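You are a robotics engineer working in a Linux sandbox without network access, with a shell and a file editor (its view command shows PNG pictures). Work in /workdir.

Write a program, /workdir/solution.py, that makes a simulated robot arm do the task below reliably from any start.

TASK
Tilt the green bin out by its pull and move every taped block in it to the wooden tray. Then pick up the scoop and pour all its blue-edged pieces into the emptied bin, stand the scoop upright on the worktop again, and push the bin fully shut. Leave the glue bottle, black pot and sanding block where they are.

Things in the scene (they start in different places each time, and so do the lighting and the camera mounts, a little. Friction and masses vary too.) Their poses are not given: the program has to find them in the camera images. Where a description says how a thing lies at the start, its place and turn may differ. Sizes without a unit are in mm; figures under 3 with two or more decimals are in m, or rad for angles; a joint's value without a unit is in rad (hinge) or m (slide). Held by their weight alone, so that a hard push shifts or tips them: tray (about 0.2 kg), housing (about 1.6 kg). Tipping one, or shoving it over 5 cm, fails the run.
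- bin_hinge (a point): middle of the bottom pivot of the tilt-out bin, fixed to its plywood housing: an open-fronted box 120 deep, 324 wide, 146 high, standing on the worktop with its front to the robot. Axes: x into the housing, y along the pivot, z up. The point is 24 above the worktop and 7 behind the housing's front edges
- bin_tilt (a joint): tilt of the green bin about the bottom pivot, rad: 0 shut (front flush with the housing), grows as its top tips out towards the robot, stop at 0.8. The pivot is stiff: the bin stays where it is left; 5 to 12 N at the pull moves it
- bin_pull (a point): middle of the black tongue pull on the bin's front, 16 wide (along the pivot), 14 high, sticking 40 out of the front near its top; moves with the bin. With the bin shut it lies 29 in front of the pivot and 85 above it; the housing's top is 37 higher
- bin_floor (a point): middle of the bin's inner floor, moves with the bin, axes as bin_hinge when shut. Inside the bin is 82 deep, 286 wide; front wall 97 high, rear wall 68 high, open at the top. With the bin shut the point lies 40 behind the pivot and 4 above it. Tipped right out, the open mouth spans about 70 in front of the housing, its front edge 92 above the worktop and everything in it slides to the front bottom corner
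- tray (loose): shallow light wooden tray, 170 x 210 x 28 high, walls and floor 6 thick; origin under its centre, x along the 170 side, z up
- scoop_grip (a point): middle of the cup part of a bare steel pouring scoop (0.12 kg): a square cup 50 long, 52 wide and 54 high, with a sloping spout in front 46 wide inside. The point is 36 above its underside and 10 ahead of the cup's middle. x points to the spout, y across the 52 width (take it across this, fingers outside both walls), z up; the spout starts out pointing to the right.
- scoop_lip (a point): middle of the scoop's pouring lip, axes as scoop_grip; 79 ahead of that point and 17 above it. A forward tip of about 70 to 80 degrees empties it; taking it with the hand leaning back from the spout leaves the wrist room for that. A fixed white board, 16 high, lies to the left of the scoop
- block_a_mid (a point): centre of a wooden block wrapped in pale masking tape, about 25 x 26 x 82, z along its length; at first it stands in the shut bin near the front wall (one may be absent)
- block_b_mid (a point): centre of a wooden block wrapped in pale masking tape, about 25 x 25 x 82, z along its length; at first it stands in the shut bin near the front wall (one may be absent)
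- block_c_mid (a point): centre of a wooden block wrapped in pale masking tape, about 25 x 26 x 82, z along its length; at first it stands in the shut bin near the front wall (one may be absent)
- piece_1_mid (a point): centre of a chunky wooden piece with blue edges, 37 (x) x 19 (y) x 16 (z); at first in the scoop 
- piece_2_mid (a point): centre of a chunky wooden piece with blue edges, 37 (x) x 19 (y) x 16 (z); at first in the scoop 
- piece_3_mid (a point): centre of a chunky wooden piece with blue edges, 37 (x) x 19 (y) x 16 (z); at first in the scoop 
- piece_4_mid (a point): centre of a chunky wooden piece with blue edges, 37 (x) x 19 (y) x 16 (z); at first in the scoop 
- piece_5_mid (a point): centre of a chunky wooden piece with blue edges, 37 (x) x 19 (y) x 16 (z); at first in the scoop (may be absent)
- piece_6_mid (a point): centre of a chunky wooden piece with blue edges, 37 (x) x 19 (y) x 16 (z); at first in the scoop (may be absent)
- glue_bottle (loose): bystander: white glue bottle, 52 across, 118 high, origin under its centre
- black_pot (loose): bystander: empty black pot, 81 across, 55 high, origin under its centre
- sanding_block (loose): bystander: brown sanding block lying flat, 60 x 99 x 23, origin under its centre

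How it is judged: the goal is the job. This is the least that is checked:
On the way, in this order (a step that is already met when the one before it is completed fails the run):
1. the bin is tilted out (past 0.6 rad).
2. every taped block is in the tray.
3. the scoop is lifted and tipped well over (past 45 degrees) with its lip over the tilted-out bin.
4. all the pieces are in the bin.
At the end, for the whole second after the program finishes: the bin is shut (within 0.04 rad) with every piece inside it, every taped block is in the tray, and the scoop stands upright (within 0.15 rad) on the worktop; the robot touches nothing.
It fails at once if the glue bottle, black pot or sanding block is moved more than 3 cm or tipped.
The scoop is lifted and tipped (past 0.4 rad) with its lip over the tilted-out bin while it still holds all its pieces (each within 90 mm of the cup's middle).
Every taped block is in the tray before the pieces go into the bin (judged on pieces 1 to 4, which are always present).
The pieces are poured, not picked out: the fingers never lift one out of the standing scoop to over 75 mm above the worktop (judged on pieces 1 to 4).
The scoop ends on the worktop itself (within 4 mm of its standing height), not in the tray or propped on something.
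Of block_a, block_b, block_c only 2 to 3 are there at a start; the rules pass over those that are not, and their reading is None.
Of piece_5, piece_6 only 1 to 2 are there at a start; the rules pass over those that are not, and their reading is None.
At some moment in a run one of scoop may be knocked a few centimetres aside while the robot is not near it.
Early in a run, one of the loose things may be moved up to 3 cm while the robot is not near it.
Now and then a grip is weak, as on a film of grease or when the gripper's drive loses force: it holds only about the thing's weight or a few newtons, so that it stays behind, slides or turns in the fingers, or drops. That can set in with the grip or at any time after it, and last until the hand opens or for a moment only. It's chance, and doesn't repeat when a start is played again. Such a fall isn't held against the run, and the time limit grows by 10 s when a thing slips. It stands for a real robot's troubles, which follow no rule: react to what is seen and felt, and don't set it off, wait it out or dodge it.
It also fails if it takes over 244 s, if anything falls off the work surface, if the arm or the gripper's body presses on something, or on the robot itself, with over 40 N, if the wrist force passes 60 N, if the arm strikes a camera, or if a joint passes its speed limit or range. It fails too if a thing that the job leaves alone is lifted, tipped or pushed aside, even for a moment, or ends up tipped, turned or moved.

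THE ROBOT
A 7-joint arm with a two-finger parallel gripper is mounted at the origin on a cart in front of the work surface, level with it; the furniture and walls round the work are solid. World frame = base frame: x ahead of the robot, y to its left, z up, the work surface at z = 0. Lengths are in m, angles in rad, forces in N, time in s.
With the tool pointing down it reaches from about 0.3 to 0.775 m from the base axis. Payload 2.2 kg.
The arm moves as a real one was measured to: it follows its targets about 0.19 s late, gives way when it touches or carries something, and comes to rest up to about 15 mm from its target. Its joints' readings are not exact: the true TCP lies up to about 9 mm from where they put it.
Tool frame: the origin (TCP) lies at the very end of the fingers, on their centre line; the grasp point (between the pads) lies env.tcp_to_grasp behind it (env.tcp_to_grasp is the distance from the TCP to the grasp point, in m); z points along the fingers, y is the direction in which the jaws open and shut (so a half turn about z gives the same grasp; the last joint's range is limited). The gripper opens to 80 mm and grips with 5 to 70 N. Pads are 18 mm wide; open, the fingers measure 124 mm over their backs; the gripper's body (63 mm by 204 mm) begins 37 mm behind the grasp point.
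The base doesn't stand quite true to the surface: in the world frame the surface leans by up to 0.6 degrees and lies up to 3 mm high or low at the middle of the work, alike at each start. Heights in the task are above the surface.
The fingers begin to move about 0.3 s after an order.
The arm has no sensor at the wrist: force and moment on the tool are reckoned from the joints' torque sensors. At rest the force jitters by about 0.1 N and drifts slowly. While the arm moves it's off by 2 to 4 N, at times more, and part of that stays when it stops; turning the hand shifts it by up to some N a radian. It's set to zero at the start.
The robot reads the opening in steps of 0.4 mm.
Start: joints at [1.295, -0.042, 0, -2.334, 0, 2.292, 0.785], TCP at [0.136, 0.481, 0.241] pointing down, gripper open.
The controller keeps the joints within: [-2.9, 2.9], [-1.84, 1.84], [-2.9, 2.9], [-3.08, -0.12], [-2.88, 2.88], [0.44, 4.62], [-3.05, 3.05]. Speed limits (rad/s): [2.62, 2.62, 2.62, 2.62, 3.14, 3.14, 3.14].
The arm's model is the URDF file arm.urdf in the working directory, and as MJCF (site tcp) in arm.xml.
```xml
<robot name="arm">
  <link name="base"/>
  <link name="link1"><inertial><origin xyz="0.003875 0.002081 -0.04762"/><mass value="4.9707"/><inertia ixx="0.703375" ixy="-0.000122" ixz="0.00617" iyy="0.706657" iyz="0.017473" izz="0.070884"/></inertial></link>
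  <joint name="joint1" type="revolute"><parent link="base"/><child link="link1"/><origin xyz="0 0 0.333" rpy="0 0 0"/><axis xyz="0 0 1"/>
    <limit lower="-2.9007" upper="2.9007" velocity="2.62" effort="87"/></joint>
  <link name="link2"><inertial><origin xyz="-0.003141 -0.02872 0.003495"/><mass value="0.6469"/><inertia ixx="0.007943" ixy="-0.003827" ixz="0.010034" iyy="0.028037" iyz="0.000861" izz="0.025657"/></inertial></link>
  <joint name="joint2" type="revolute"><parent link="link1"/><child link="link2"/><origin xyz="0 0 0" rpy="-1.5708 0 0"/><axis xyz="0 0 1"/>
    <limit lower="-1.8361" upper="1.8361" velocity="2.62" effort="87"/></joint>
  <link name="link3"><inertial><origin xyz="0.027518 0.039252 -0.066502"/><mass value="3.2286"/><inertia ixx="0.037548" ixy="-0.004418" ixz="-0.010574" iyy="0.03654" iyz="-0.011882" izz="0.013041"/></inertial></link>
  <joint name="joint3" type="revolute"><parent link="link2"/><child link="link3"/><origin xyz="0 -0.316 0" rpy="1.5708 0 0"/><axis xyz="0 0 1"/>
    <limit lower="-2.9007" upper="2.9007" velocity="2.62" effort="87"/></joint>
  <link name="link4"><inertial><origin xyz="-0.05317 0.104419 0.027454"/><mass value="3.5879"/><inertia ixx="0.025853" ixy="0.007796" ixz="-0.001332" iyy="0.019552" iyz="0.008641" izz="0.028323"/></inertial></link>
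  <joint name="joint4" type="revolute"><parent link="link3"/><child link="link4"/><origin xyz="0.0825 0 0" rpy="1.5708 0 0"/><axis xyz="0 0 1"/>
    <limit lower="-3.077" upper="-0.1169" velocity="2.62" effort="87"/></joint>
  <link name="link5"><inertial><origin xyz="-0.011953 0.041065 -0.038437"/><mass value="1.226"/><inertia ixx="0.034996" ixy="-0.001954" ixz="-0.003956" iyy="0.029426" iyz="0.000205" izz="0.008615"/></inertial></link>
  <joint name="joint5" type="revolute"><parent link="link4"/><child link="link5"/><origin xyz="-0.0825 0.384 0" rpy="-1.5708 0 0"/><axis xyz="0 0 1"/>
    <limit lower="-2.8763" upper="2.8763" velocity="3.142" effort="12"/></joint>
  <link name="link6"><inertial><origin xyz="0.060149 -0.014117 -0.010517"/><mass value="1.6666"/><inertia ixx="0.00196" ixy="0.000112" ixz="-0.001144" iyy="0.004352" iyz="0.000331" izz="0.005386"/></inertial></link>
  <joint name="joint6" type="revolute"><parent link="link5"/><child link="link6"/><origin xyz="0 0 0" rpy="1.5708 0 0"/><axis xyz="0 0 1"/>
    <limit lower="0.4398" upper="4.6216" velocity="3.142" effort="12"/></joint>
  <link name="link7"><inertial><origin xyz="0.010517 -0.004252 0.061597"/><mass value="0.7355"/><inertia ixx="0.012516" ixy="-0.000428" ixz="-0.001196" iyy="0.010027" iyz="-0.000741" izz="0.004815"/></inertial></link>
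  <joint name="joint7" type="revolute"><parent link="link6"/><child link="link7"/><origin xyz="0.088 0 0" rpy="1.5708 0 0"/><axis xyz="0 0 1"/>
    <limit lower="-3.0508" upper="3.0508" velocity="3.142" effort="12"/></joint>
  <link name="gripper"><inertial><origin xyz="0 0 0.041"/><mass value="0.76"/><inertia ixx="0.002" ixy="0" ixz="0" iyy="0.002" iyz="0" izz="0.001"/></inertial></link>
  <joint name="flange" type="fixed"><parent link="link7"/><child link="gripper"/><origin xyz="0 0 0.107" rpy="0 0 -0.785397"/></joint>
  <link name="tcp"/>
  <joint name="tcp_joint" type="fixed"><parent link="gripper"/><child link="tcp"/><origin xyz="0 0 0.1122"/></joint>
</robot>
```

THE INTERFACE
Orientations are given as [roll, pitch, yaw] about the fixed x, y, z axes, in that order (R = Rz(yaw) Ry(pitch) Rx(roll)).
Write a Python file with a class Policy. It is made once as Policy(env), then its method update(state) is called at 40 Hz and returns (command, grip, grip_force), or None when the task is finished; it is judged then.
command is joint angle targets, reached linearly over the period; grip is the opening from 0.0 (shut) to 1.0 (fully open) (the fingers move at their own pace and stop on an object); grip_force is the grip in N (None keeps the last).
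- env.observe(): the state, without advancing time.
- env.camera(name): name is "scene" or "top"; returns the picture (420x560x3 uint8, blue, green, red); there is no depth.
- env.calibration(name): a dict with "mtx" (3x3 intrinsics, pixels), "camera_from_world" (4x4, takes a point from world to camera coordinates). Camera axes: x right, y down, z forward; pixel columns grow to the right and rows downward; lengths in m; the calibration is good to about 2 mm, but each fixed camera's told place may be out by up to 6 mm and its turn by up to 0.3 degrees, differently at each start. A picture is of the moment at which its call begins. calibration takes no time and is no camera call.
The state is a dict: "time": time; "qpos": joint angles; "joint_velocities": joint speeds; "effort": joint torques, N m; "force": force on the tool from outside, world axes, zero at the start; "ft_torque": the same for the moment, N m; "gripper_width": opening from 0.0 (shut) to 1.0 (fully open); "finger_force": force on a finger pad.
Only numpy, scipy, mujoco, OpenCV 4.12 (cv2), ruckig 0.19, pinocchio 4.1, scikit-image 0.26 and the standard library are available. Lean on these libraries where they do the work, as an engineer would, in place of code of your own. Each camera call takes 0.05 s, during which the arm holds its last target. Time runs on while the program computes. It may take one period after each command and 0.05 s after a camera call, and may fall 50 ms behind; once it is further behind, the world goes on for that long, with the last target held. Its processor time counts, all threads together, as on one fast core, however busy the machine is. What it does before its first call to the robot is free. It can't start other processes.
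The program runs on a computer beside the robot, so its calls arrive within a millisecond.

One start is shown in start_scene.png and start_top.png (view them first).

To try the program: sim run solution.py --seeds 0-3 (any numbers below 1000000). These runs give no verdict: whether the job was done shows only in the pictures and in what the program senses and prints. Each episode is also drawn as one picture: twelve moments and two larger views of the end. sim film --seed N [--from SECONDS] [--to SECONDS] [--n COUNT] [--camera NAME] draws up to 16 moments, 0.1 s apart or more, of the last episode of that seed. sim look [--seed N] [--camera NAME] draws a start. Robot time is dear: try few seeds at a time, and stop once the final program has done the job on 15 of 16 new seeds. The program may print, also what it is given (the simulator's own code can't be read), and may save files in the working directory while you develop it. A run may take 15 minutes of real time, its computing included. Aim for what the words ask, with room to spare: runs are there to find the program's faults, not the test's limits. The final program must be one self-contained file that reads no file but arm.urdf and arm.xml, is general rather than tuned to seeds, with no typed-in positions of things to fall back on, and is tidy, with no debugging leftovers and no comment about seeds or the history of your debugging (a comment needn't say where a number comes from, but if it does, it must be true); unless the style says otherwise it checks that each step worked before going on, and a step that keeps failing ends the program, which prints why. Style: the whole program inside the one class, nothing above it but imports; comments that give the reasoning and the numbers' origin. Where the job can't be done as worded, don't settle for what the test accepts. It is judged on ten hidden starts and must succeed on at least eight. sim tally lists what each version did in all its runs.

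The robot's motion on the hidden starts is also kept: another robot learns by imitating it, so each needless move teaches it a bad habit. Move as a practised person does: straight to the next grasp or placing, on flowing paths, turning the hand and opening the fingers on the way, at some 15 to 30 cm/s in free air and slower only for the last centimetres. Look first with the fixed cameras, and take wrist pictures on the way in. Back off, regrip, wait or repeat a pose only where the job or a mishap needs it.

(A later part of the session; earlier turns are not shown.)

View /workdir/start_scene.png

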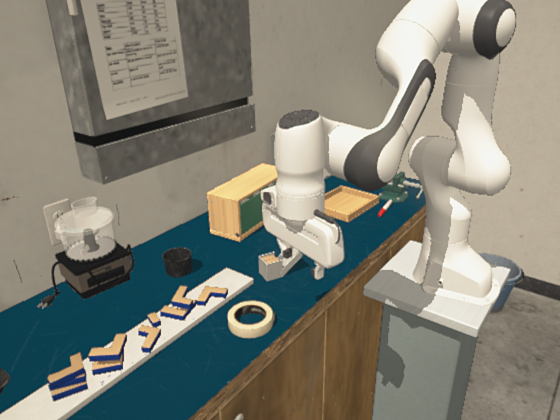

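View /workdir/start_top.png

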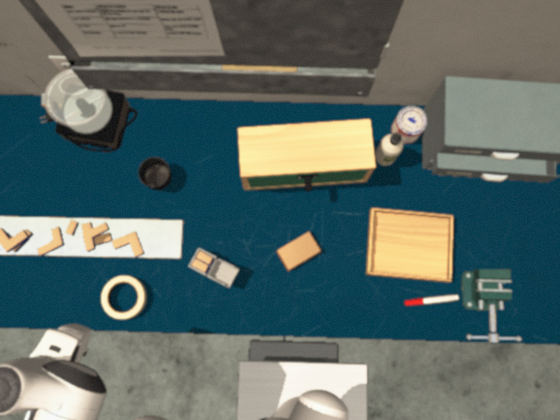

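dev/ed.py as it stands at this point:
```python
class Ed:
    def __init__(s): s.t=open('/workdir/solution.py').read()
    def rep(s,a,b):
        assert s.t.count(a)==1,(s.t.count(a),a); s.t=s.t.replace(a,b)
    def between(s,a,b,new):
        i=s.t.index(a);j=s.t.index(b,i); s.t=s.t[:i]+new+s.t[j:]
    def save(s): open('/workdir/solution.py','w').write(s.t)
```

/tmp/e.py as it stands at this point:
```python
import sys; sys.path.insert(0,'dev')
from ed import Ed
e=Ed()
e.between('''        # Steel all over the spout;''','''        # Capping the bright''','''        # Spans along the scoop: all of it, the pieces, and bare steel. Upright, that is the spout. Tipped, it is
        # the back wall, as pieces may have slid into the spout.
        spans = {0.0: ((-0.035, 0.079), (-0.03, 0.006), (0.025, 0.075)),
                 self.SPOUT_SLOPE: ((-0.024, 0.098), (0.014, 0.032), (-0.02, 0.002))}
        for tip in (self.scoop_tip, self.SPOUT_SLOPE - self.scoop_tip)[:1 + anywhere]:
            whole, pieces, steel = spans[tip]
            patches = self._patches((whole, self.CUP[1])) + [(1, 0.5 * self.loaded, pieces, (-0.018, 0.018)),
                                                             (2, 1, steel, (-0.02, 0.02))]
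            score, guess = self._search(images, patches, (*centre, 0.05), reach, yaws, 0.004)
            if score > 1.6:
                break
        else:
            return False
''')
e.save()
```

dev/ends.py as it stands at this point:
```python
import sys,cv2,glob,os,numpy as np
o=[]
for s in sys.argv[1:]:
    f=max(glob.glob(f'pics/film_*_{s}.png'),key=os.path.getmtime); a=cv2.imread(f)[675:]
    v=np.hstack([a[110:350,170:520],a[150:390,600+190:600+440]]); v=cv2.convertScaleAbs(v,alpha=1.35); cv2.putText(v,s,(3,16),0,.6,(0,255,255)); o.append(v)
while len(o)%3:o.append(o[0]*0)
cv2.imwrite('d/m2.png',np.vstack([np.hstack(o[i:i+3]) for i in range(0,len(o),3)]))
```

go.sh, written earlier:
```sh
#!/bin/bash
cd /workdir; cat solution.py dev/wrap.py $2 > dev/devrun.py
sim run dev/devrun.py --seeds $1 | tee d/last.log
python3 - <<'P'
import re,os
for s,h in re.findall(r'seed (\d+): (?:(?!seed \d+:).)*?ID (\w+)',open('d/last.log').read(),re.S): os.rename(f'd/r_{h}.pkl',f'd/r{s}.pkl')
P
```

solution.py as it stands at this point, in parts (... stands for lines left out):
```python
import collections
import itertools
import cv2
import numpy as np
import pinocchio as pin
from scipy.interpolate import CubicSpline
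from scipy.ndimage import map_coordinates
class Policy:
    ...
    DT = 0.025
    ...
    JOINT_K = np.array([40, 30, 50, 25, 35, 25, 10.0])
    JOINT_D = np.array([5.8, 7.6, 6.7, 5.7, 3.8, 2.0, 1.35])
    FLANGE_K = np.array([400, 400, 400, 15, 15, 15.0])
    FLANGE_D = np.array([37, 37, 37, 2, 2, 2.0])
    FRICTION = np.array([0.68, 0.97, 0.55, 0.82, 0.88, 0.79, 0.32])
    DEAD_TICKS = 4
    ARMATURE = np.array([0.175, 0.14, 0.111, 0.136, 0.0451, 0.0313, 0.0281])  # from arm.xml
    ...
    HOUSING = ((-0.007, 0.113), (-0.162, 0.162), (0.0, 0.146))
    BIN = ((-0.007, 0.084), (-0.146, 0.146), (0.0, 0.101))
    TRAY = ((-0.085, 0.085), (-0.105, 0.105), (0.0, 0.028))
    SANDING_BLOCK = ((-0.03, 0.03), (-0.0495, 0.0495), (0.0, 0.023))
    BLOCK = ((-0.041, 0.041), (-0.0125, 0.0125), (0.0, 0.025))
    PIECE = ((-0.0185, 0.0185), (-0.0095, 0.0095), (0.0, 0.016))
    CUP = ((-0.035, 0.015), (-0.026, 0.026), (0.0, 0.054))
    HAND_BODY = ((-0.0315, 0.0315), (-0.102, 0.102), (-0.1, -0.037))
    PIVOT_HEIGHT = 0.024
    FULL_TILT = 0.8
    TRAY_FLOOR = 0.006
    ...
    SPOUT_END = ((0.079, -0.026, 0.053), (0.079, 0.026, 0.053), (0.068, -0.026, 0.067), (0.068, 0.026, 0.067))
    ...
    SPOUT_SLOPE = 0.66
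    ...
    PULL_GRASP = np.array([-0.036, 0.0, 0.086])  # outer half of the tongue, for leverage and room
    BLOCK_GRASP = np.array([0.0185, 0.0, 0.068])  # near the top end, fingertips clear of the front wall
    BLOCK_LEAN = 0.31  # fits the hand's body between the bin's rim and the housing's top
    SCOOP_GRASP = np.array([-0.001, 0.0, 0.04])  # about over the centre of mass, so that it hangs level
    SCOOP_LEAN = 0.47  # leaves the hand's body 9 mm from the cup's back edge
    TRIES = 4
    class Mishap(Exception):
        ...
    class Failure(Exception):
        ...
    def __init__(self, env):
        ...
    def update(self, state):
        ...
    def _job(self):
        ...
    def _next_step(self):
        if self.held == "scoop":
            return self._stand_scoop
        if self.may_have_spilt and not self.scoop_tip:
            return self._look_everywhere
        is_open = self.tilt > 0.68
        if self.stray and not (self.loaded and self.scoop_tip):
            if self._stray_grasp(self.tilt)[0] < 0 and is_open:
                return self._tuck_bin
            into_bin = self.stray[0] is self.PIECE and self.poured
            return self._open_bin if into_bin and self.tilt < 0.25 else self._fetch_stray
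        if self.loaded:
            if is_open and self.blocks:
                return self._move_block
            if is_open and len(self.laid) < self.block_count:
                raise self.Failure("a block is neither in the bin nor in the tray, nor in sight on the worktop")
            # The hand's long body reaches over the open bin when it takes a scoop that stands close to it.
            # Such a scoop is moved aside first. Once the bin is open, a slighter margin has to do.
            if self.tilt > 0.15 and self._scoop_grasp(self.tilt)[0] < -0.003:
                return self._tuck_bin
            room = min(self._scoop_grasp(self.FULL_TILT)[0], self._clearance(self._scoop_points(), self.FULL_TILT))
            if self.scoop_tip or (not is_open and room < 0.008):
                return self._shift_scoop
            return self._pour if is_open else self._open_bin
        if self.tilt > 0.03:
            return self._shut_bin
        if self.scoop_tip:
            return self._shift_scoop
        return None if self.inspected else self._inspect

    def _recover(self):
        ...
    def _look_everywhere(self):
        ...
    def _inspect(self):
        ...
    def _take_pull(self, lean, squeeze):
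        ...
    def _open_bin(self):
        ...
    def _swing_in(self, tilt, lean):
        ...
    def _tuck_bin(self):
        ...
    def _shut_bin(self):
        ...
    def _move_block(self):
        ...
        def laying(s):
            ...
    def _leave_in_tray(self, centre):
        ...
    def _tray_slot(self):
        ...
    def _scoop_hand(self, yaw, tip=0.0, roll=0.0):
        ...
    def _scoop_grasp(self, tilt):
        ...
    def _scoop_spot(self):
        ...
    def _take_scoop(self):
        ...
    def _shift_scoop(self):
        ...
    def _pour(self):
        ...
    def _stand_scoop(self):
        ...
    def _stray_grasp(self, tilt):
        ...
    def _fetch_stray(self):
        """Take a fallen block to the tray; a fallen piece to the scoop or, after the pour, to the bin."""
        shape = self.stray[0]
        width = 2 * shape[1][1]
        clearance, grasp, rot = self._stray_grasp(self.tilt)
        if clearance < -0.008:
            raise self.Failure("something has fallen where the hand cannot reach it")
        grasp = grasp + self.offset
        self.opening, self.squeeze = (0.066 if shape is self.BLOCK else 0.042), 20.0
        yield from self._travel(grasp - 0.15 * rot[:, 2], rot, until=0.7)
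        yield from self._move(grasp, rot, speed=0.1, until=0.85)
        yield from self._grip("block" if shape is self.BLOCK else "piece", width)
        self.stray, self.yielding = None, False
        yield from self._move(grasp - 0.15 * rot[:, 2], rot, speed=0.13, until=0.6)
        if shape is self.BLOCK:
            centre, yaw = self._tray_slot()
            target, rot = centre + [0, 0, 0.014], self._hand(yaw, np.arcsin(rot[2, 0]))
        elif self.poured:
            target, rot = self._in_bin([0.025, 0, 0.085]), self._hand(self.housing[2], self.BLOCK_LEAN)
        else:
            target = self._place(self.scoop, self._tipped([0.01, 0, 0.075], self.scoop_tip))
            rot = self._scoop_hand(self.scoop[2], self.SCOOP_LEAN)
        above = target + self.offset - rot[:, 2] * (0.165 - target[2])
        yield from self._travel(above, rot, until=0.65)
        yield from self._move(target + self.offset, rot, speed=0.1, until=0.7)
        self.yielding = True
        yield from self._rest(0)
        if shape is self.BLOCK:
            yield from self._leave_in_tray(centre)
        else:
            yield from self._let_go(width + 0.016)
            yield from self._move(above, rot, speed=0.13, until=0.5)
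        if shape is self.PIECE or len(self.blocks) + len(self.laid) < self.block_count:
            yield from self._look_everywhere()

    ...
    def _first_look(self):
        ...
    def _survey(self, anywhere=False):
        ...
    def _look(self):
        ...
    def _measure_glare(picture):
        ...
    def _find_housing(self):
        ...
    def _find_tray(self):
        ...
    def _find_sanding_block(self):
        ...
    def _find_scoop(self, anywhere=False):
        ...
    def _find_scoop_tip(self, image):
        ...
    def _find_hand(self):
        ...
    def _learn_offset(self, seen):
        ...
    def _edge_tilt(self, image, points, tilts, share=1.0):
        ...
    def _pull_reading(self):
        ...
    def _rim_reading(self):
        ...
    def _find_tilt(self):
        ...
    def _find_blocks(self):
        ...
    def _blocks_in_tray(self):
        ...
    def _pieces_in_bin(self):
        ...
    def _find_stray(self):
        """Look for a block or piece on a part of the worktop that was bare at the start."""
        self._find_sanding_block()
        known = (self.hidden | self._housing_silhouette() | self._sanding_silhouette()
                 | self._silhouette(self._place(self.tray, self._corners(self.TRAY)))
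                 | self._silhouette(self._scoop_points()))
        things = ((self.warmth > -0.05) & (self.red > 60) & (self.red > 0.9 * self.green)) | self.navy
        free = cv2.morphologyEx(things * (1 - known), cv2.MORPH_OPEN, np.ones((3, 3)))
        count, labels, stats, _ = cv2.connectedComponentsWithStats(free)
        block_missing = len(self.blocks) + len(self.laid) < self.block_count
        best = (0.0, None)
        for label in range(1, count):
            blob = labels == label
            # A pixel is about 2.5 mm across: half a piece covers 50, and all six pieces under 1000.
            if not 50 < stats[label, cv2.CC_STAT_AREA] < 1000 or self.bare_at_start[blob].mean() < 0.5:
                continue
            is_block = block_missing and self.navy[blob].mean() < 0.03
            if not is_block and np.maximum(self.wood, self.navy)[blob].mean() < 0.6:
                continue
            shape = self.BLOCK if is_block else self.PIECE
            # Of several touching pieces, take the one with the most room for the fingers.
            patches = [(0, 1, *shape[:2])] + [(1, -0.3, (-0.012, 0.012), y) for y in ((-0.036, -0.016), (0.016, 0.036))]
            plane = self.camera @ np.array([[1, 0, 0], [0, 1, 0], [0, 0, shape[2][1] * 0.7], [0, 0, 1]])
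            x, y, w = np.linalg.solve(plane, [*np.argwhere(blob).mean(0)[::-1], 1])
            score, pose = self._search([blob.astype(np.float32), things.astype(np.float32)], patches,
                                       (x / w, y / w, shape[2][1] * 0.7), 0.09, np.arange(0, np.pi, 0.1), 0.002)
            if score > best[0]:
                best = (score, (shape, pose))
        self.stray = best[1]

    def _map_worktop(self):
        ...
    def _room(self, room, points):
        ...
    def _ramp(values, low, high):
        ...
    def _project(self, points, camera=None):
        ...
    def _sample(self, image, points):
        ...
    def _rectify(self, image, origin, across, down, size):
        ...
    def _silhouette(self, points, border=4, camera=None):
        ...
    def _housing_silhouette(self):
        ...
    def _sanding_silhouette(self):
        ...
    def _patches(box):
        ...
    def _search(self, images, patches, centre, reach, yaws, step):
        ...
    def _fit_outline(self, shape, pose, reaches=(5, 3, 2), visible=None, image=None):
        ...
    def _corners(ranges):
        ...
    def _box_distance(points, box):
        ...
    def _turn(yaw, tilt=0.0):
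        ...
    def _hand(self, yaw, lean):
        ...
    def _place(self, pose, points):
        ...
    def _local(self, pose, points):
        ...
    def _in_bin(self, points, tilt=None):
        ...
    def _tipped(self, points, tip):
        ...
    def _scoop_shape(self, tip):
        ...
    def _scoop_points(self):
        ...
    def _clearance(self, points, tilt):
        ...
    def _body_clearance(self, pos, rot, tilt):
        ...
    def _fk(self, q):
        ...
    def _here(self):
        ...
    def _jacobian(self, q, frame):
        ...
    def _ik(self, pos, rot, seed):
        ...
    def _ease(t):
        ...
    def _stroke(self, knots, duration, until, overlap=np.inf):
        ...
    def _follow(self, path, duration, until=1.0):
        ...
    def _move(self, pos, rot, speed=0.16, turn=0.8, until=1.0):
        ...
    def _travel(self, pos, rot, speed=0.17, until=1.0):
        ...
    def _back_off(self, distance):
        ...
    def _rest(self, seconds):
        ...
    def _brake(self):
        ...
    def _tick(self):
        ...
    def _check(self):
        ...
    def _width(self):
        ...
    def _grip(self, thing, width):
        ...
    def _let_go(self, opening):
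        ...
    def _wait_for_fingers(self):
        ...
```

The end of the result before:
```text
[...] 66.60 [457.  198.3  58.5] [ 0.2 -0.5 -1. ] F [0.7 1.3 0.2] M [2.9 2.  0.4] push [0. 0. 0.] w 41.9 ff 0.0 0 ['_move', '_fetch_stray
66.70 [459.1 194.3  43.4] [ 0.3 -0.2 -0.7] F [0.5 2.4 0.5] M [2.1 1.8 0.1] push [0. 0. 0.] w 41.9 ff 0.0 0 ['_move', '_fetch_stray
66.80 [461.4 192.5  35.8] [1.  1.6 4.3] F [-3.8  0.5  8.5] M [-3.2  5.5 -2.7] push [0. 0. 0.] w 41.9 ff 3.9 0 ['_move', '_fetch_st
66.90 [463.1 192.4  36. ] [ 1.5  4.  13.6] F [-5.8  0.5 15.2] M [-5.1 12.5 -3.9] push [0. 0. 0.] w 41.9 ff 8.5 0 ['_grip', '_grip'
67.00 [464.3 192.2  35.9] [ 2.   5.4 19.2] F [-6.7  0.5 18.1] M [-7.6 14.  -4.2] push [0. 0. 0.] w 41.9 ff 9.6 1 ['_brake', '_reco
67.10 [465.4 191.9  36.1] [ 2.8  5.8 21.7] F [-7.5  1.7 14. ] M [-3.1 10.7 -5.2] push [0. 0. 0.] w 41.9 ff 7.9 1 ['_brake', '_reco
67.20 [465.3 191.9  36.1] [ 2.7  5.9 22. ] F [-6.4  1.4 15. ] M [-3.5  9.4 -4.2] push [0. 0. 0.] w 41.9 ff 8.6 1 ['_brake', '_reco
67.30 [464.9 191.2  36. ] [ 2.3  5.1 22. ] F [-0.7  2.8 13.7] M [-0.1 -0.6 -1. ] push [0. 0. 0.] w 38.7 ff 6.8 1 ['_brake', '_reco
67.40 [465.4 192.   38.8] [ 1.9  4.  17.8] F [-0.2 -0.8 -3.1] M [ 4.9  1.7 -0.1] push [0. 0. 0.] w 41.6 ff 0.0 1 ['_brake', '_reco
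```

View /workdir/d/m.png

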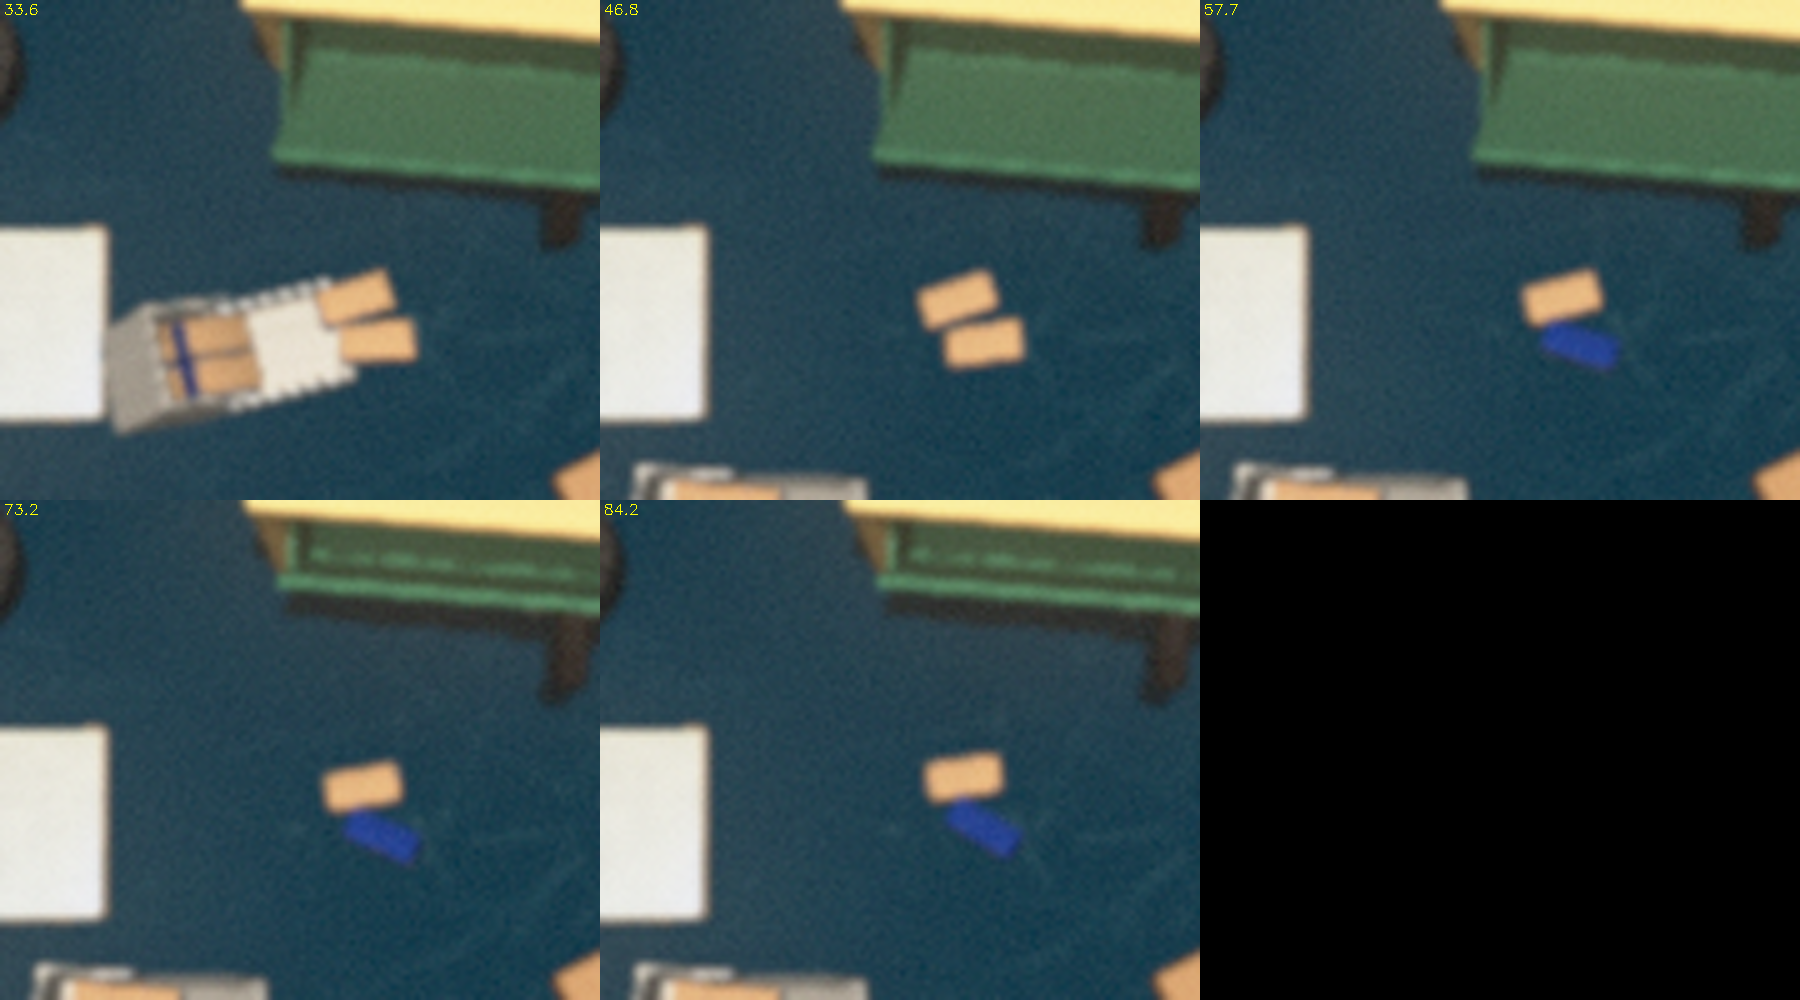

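```bash
cd /workdir && cat > /tmp/e.py <<'E'
import sys; sys.path.insert(0,'dev')
from ed import Ed
e=Ed()
e.rep('''    CUP = (''','''    PIECE_ENDWAYS = (PIECE[1], PIECE[0], PIECE[2])
    CUP = (''')
e.rep("into_bin = self.stray[0] is self.PIECE and self.poured","into_bin = self.stray[0] is not self.BLOCK and self.poured")
e.rep("if shape is self.PIECE or len","if shape is not self.BLOCK or len")
e.rep("(0.066 if shape is self.BLOCK else 0.042), 20.0","width + (0.04 if shape is self.BLOCK else 0.024), 20.0")
e.between('''            shape = self.BLOCK if is_block else self.PIECE''','''        self.stray = best[1]''','''            height = 0.02 if is_block else 0.012
            plane = self.camera @ np.array([[1, 0, 0], [0, 1, 0], [0, 0, height], [0, 0, 1]])
            x, y, w = np.linalg.solve(plane, [*np.argwhere(blob).mean(0)[::-1], 1])
            # Of several touching pieces, take the one with the most room for the fingers, across it or endways.
            for shape in [self.BLOCK] if is_block else [self.PIECE, self.PIECE_ENDWAYS]:
                finger = shape[1][1] + np.array([0.006, 0.026])
                patches = [(0, 1, *shape[:2])] + [(1, -0.6, (-0.012, 0.012), side) for side in (finger, -finger[::-1])]
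                score, pose = self._search([blob.astype(np.float32), things.astype(np.float32)], patches,
                                           (x / w, y / w, height), 0.09, np.arange(0, np.pi, 0.1), 0.002)
                if score > best[0]:
                    best = (score, (shape, pose))
''')
e.save()
E
python3 /tmp/e.py; grep -n "self.PIECE" solution.py; dev/go.sh 19 /tmp/x.py | grep -v drawn; python3 dev/an.py 19 | cut -c1-170 | sed -n '/INJECT/,$p'; python3 dev/ends.py 19
```

View /workdir/d/m.png

```text
812:            for shape in [self.BLOCK] if is_block else [self.PIECE, self.PIECE_ENDWAYS]:
seed 19: ran (106.27 s, 0.12 s of it while the program computed)
  peaks (forces smoothed over 0.04 s; joint_speed as a share of its limit): {'wrist_N': 11.89, 'joint_speed': 0.57}
  printed:
    26.4 s, pour: the grip has gone weak.
    27.0 s, stand scoop: the scoop slipped out of the fingers.
    Done: blocks in the tray, pieces in the shut bin, scoop upright.
    ID 4a78d1
1 run
25.88   INJECT scoop 0.150 drop
26.88 STEP _stand_scoop
29.18   survey H [ 0.575  0.075 -0.111] tilt 0.788 T [ 0.48  -0.262  0.016] S [ 0.434  0.275 -1.454] 0.000 False loaded True B []
33.65   survey H [ 0.575  0.075 -0.111] tilt 0.788 T [ 0.48  -0.262  0.016] S [ 0.424  0.296 -1.346] 0.660 True loaded True B []
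33.65   stray (((-0.0095, 0.0095), (-0.0185, 0.0185), (0.0, 0.016)), array([0.458, 0.183, 2.   ]))
33.65 STEP _shift_scoop
38.75   grip scoop 51.800 40 [-0.1 -0.8  1.4]
39.52 STEP _stand_scoop
41.20   survey H [ 0.575  0.075 -0.111] tilt 0.784 T [ 0.48  -0.262  0.016] S [ 0.344  0.316 -1.681] 0.000 False loaded True B []
41.90 STEP _look_everywhere
46.75   survey H [ 0.575  0.075 -0.111] tilt 0.787 T [ 0.48  -0.262  0.016] S [ 0.345  0.319 -1.7  ] 0.000 True loaded True B []
46.75   stray (((-0.0095, 0.0095), (-0.0185, 0.0185), (0.0, 0.016)), array([0.442, 0.184, 0.8  ]))
46.75 STEP _tuck_bin
50.95   grip pull 15.300 70 [-0.7 -0.   0.8]
52.60   survey H [ 0.575  0.074 -0.104] tilt 0.378 T [ 0.48  -0.262  0.016] S [ 0.345  0.319 -1.699] 0.000 True loaded True B []
53.42 STEP _fetch_stray
55.90   grip piece 39.000 21 [0.3 0.8 2.9]
58.27   survey H [ 0.574  0.074 -0.104] tilt 0.373 T [ 0.48  -0.262  0.016] S [ 0.345  0.319 -1.699] 0.000 False loaded True B []
63.45   survey H [ 0.574  0.074 -0.104] tilt 0.373 T [ 0.48  -0.262  0.016] S [ 0.345  0.319 -1.698] 0.000 True loaded True B []
63.45   stray (((-0.0185, 0.0185), (-0.0095, 0.0095), (0.0, 0.016)), array([0.426, 0.175, 2.7  ]))
63.45 STEP _fetch_stray
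68.35   grip piece 19.300 21 [ 0.2 -0.2  3. ]
71.72   survey H [ 0.574  0.074 -0.104] tilt 0.373 T [ 0.48  -0.262  0.016] S [ 0.345  0.319 -1.698] 0.000 False loaded True B []
76.92   survey H [ 0.574  0.074 -0.104] tilt 0.373 T [ 0.48  -0.262  0.016] S [ 0.345  0.319 -1.699] 0.000 True loaded True B []
76.92   stray None
76.92 STEP _open_bin
81.08   grip pull 15.700 25 [-0.5 -0.5  1.1]
81.08   offset [ 1.5 -7.   0. ]
83.08   survey H [ 0.574  0.073 -0.096] tilt 0.761 T [ 0.48  -0.262  0.016] S [ 0.345  0.319 -1.699] 0.000 True loaded True B []
83.85 STEP _pour
87.17   grip scoop 51.800 40 [-0.3 -0.3  1.1]
92.12 STEP _stand_scoop
96.53   survey H [ 0.574  0.073 -0.096] tilt 0.758 T [ 0.48  -0.262  0.017] S [ 0.336  0.318 -1.667] 0.000 False loaded False B []
96.80   stray None
97.22 STEP _shut_bin
100.75   grip pull 15.300 70 [-0.2  0.5  0.3]
102.97   survey H [ 0.577  0.073 -0.104] tilt 0.047 T [ 0.48  -0.262  0.016] S [ 0.337  0.318 -1.673] 0.000 True loaded False B []
103.80 STEP _inspect
104.70   survey H [ 0.576  0.074 -0.104] tilt -0.001 T [ 0.48  -0.262  0.016] S [ 0.337  0.318 -1.673] 0.000 True loaded False B []
104.70 STEP None
gaps [(np.float64(12.9), np.float64(0.12)), (np.float64(20.7), np.float64(0.12)), (np.float64(33.6), np.float64(0.12)), (np.float64(46.8), np.float64(0.12)), (np.float64(
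```

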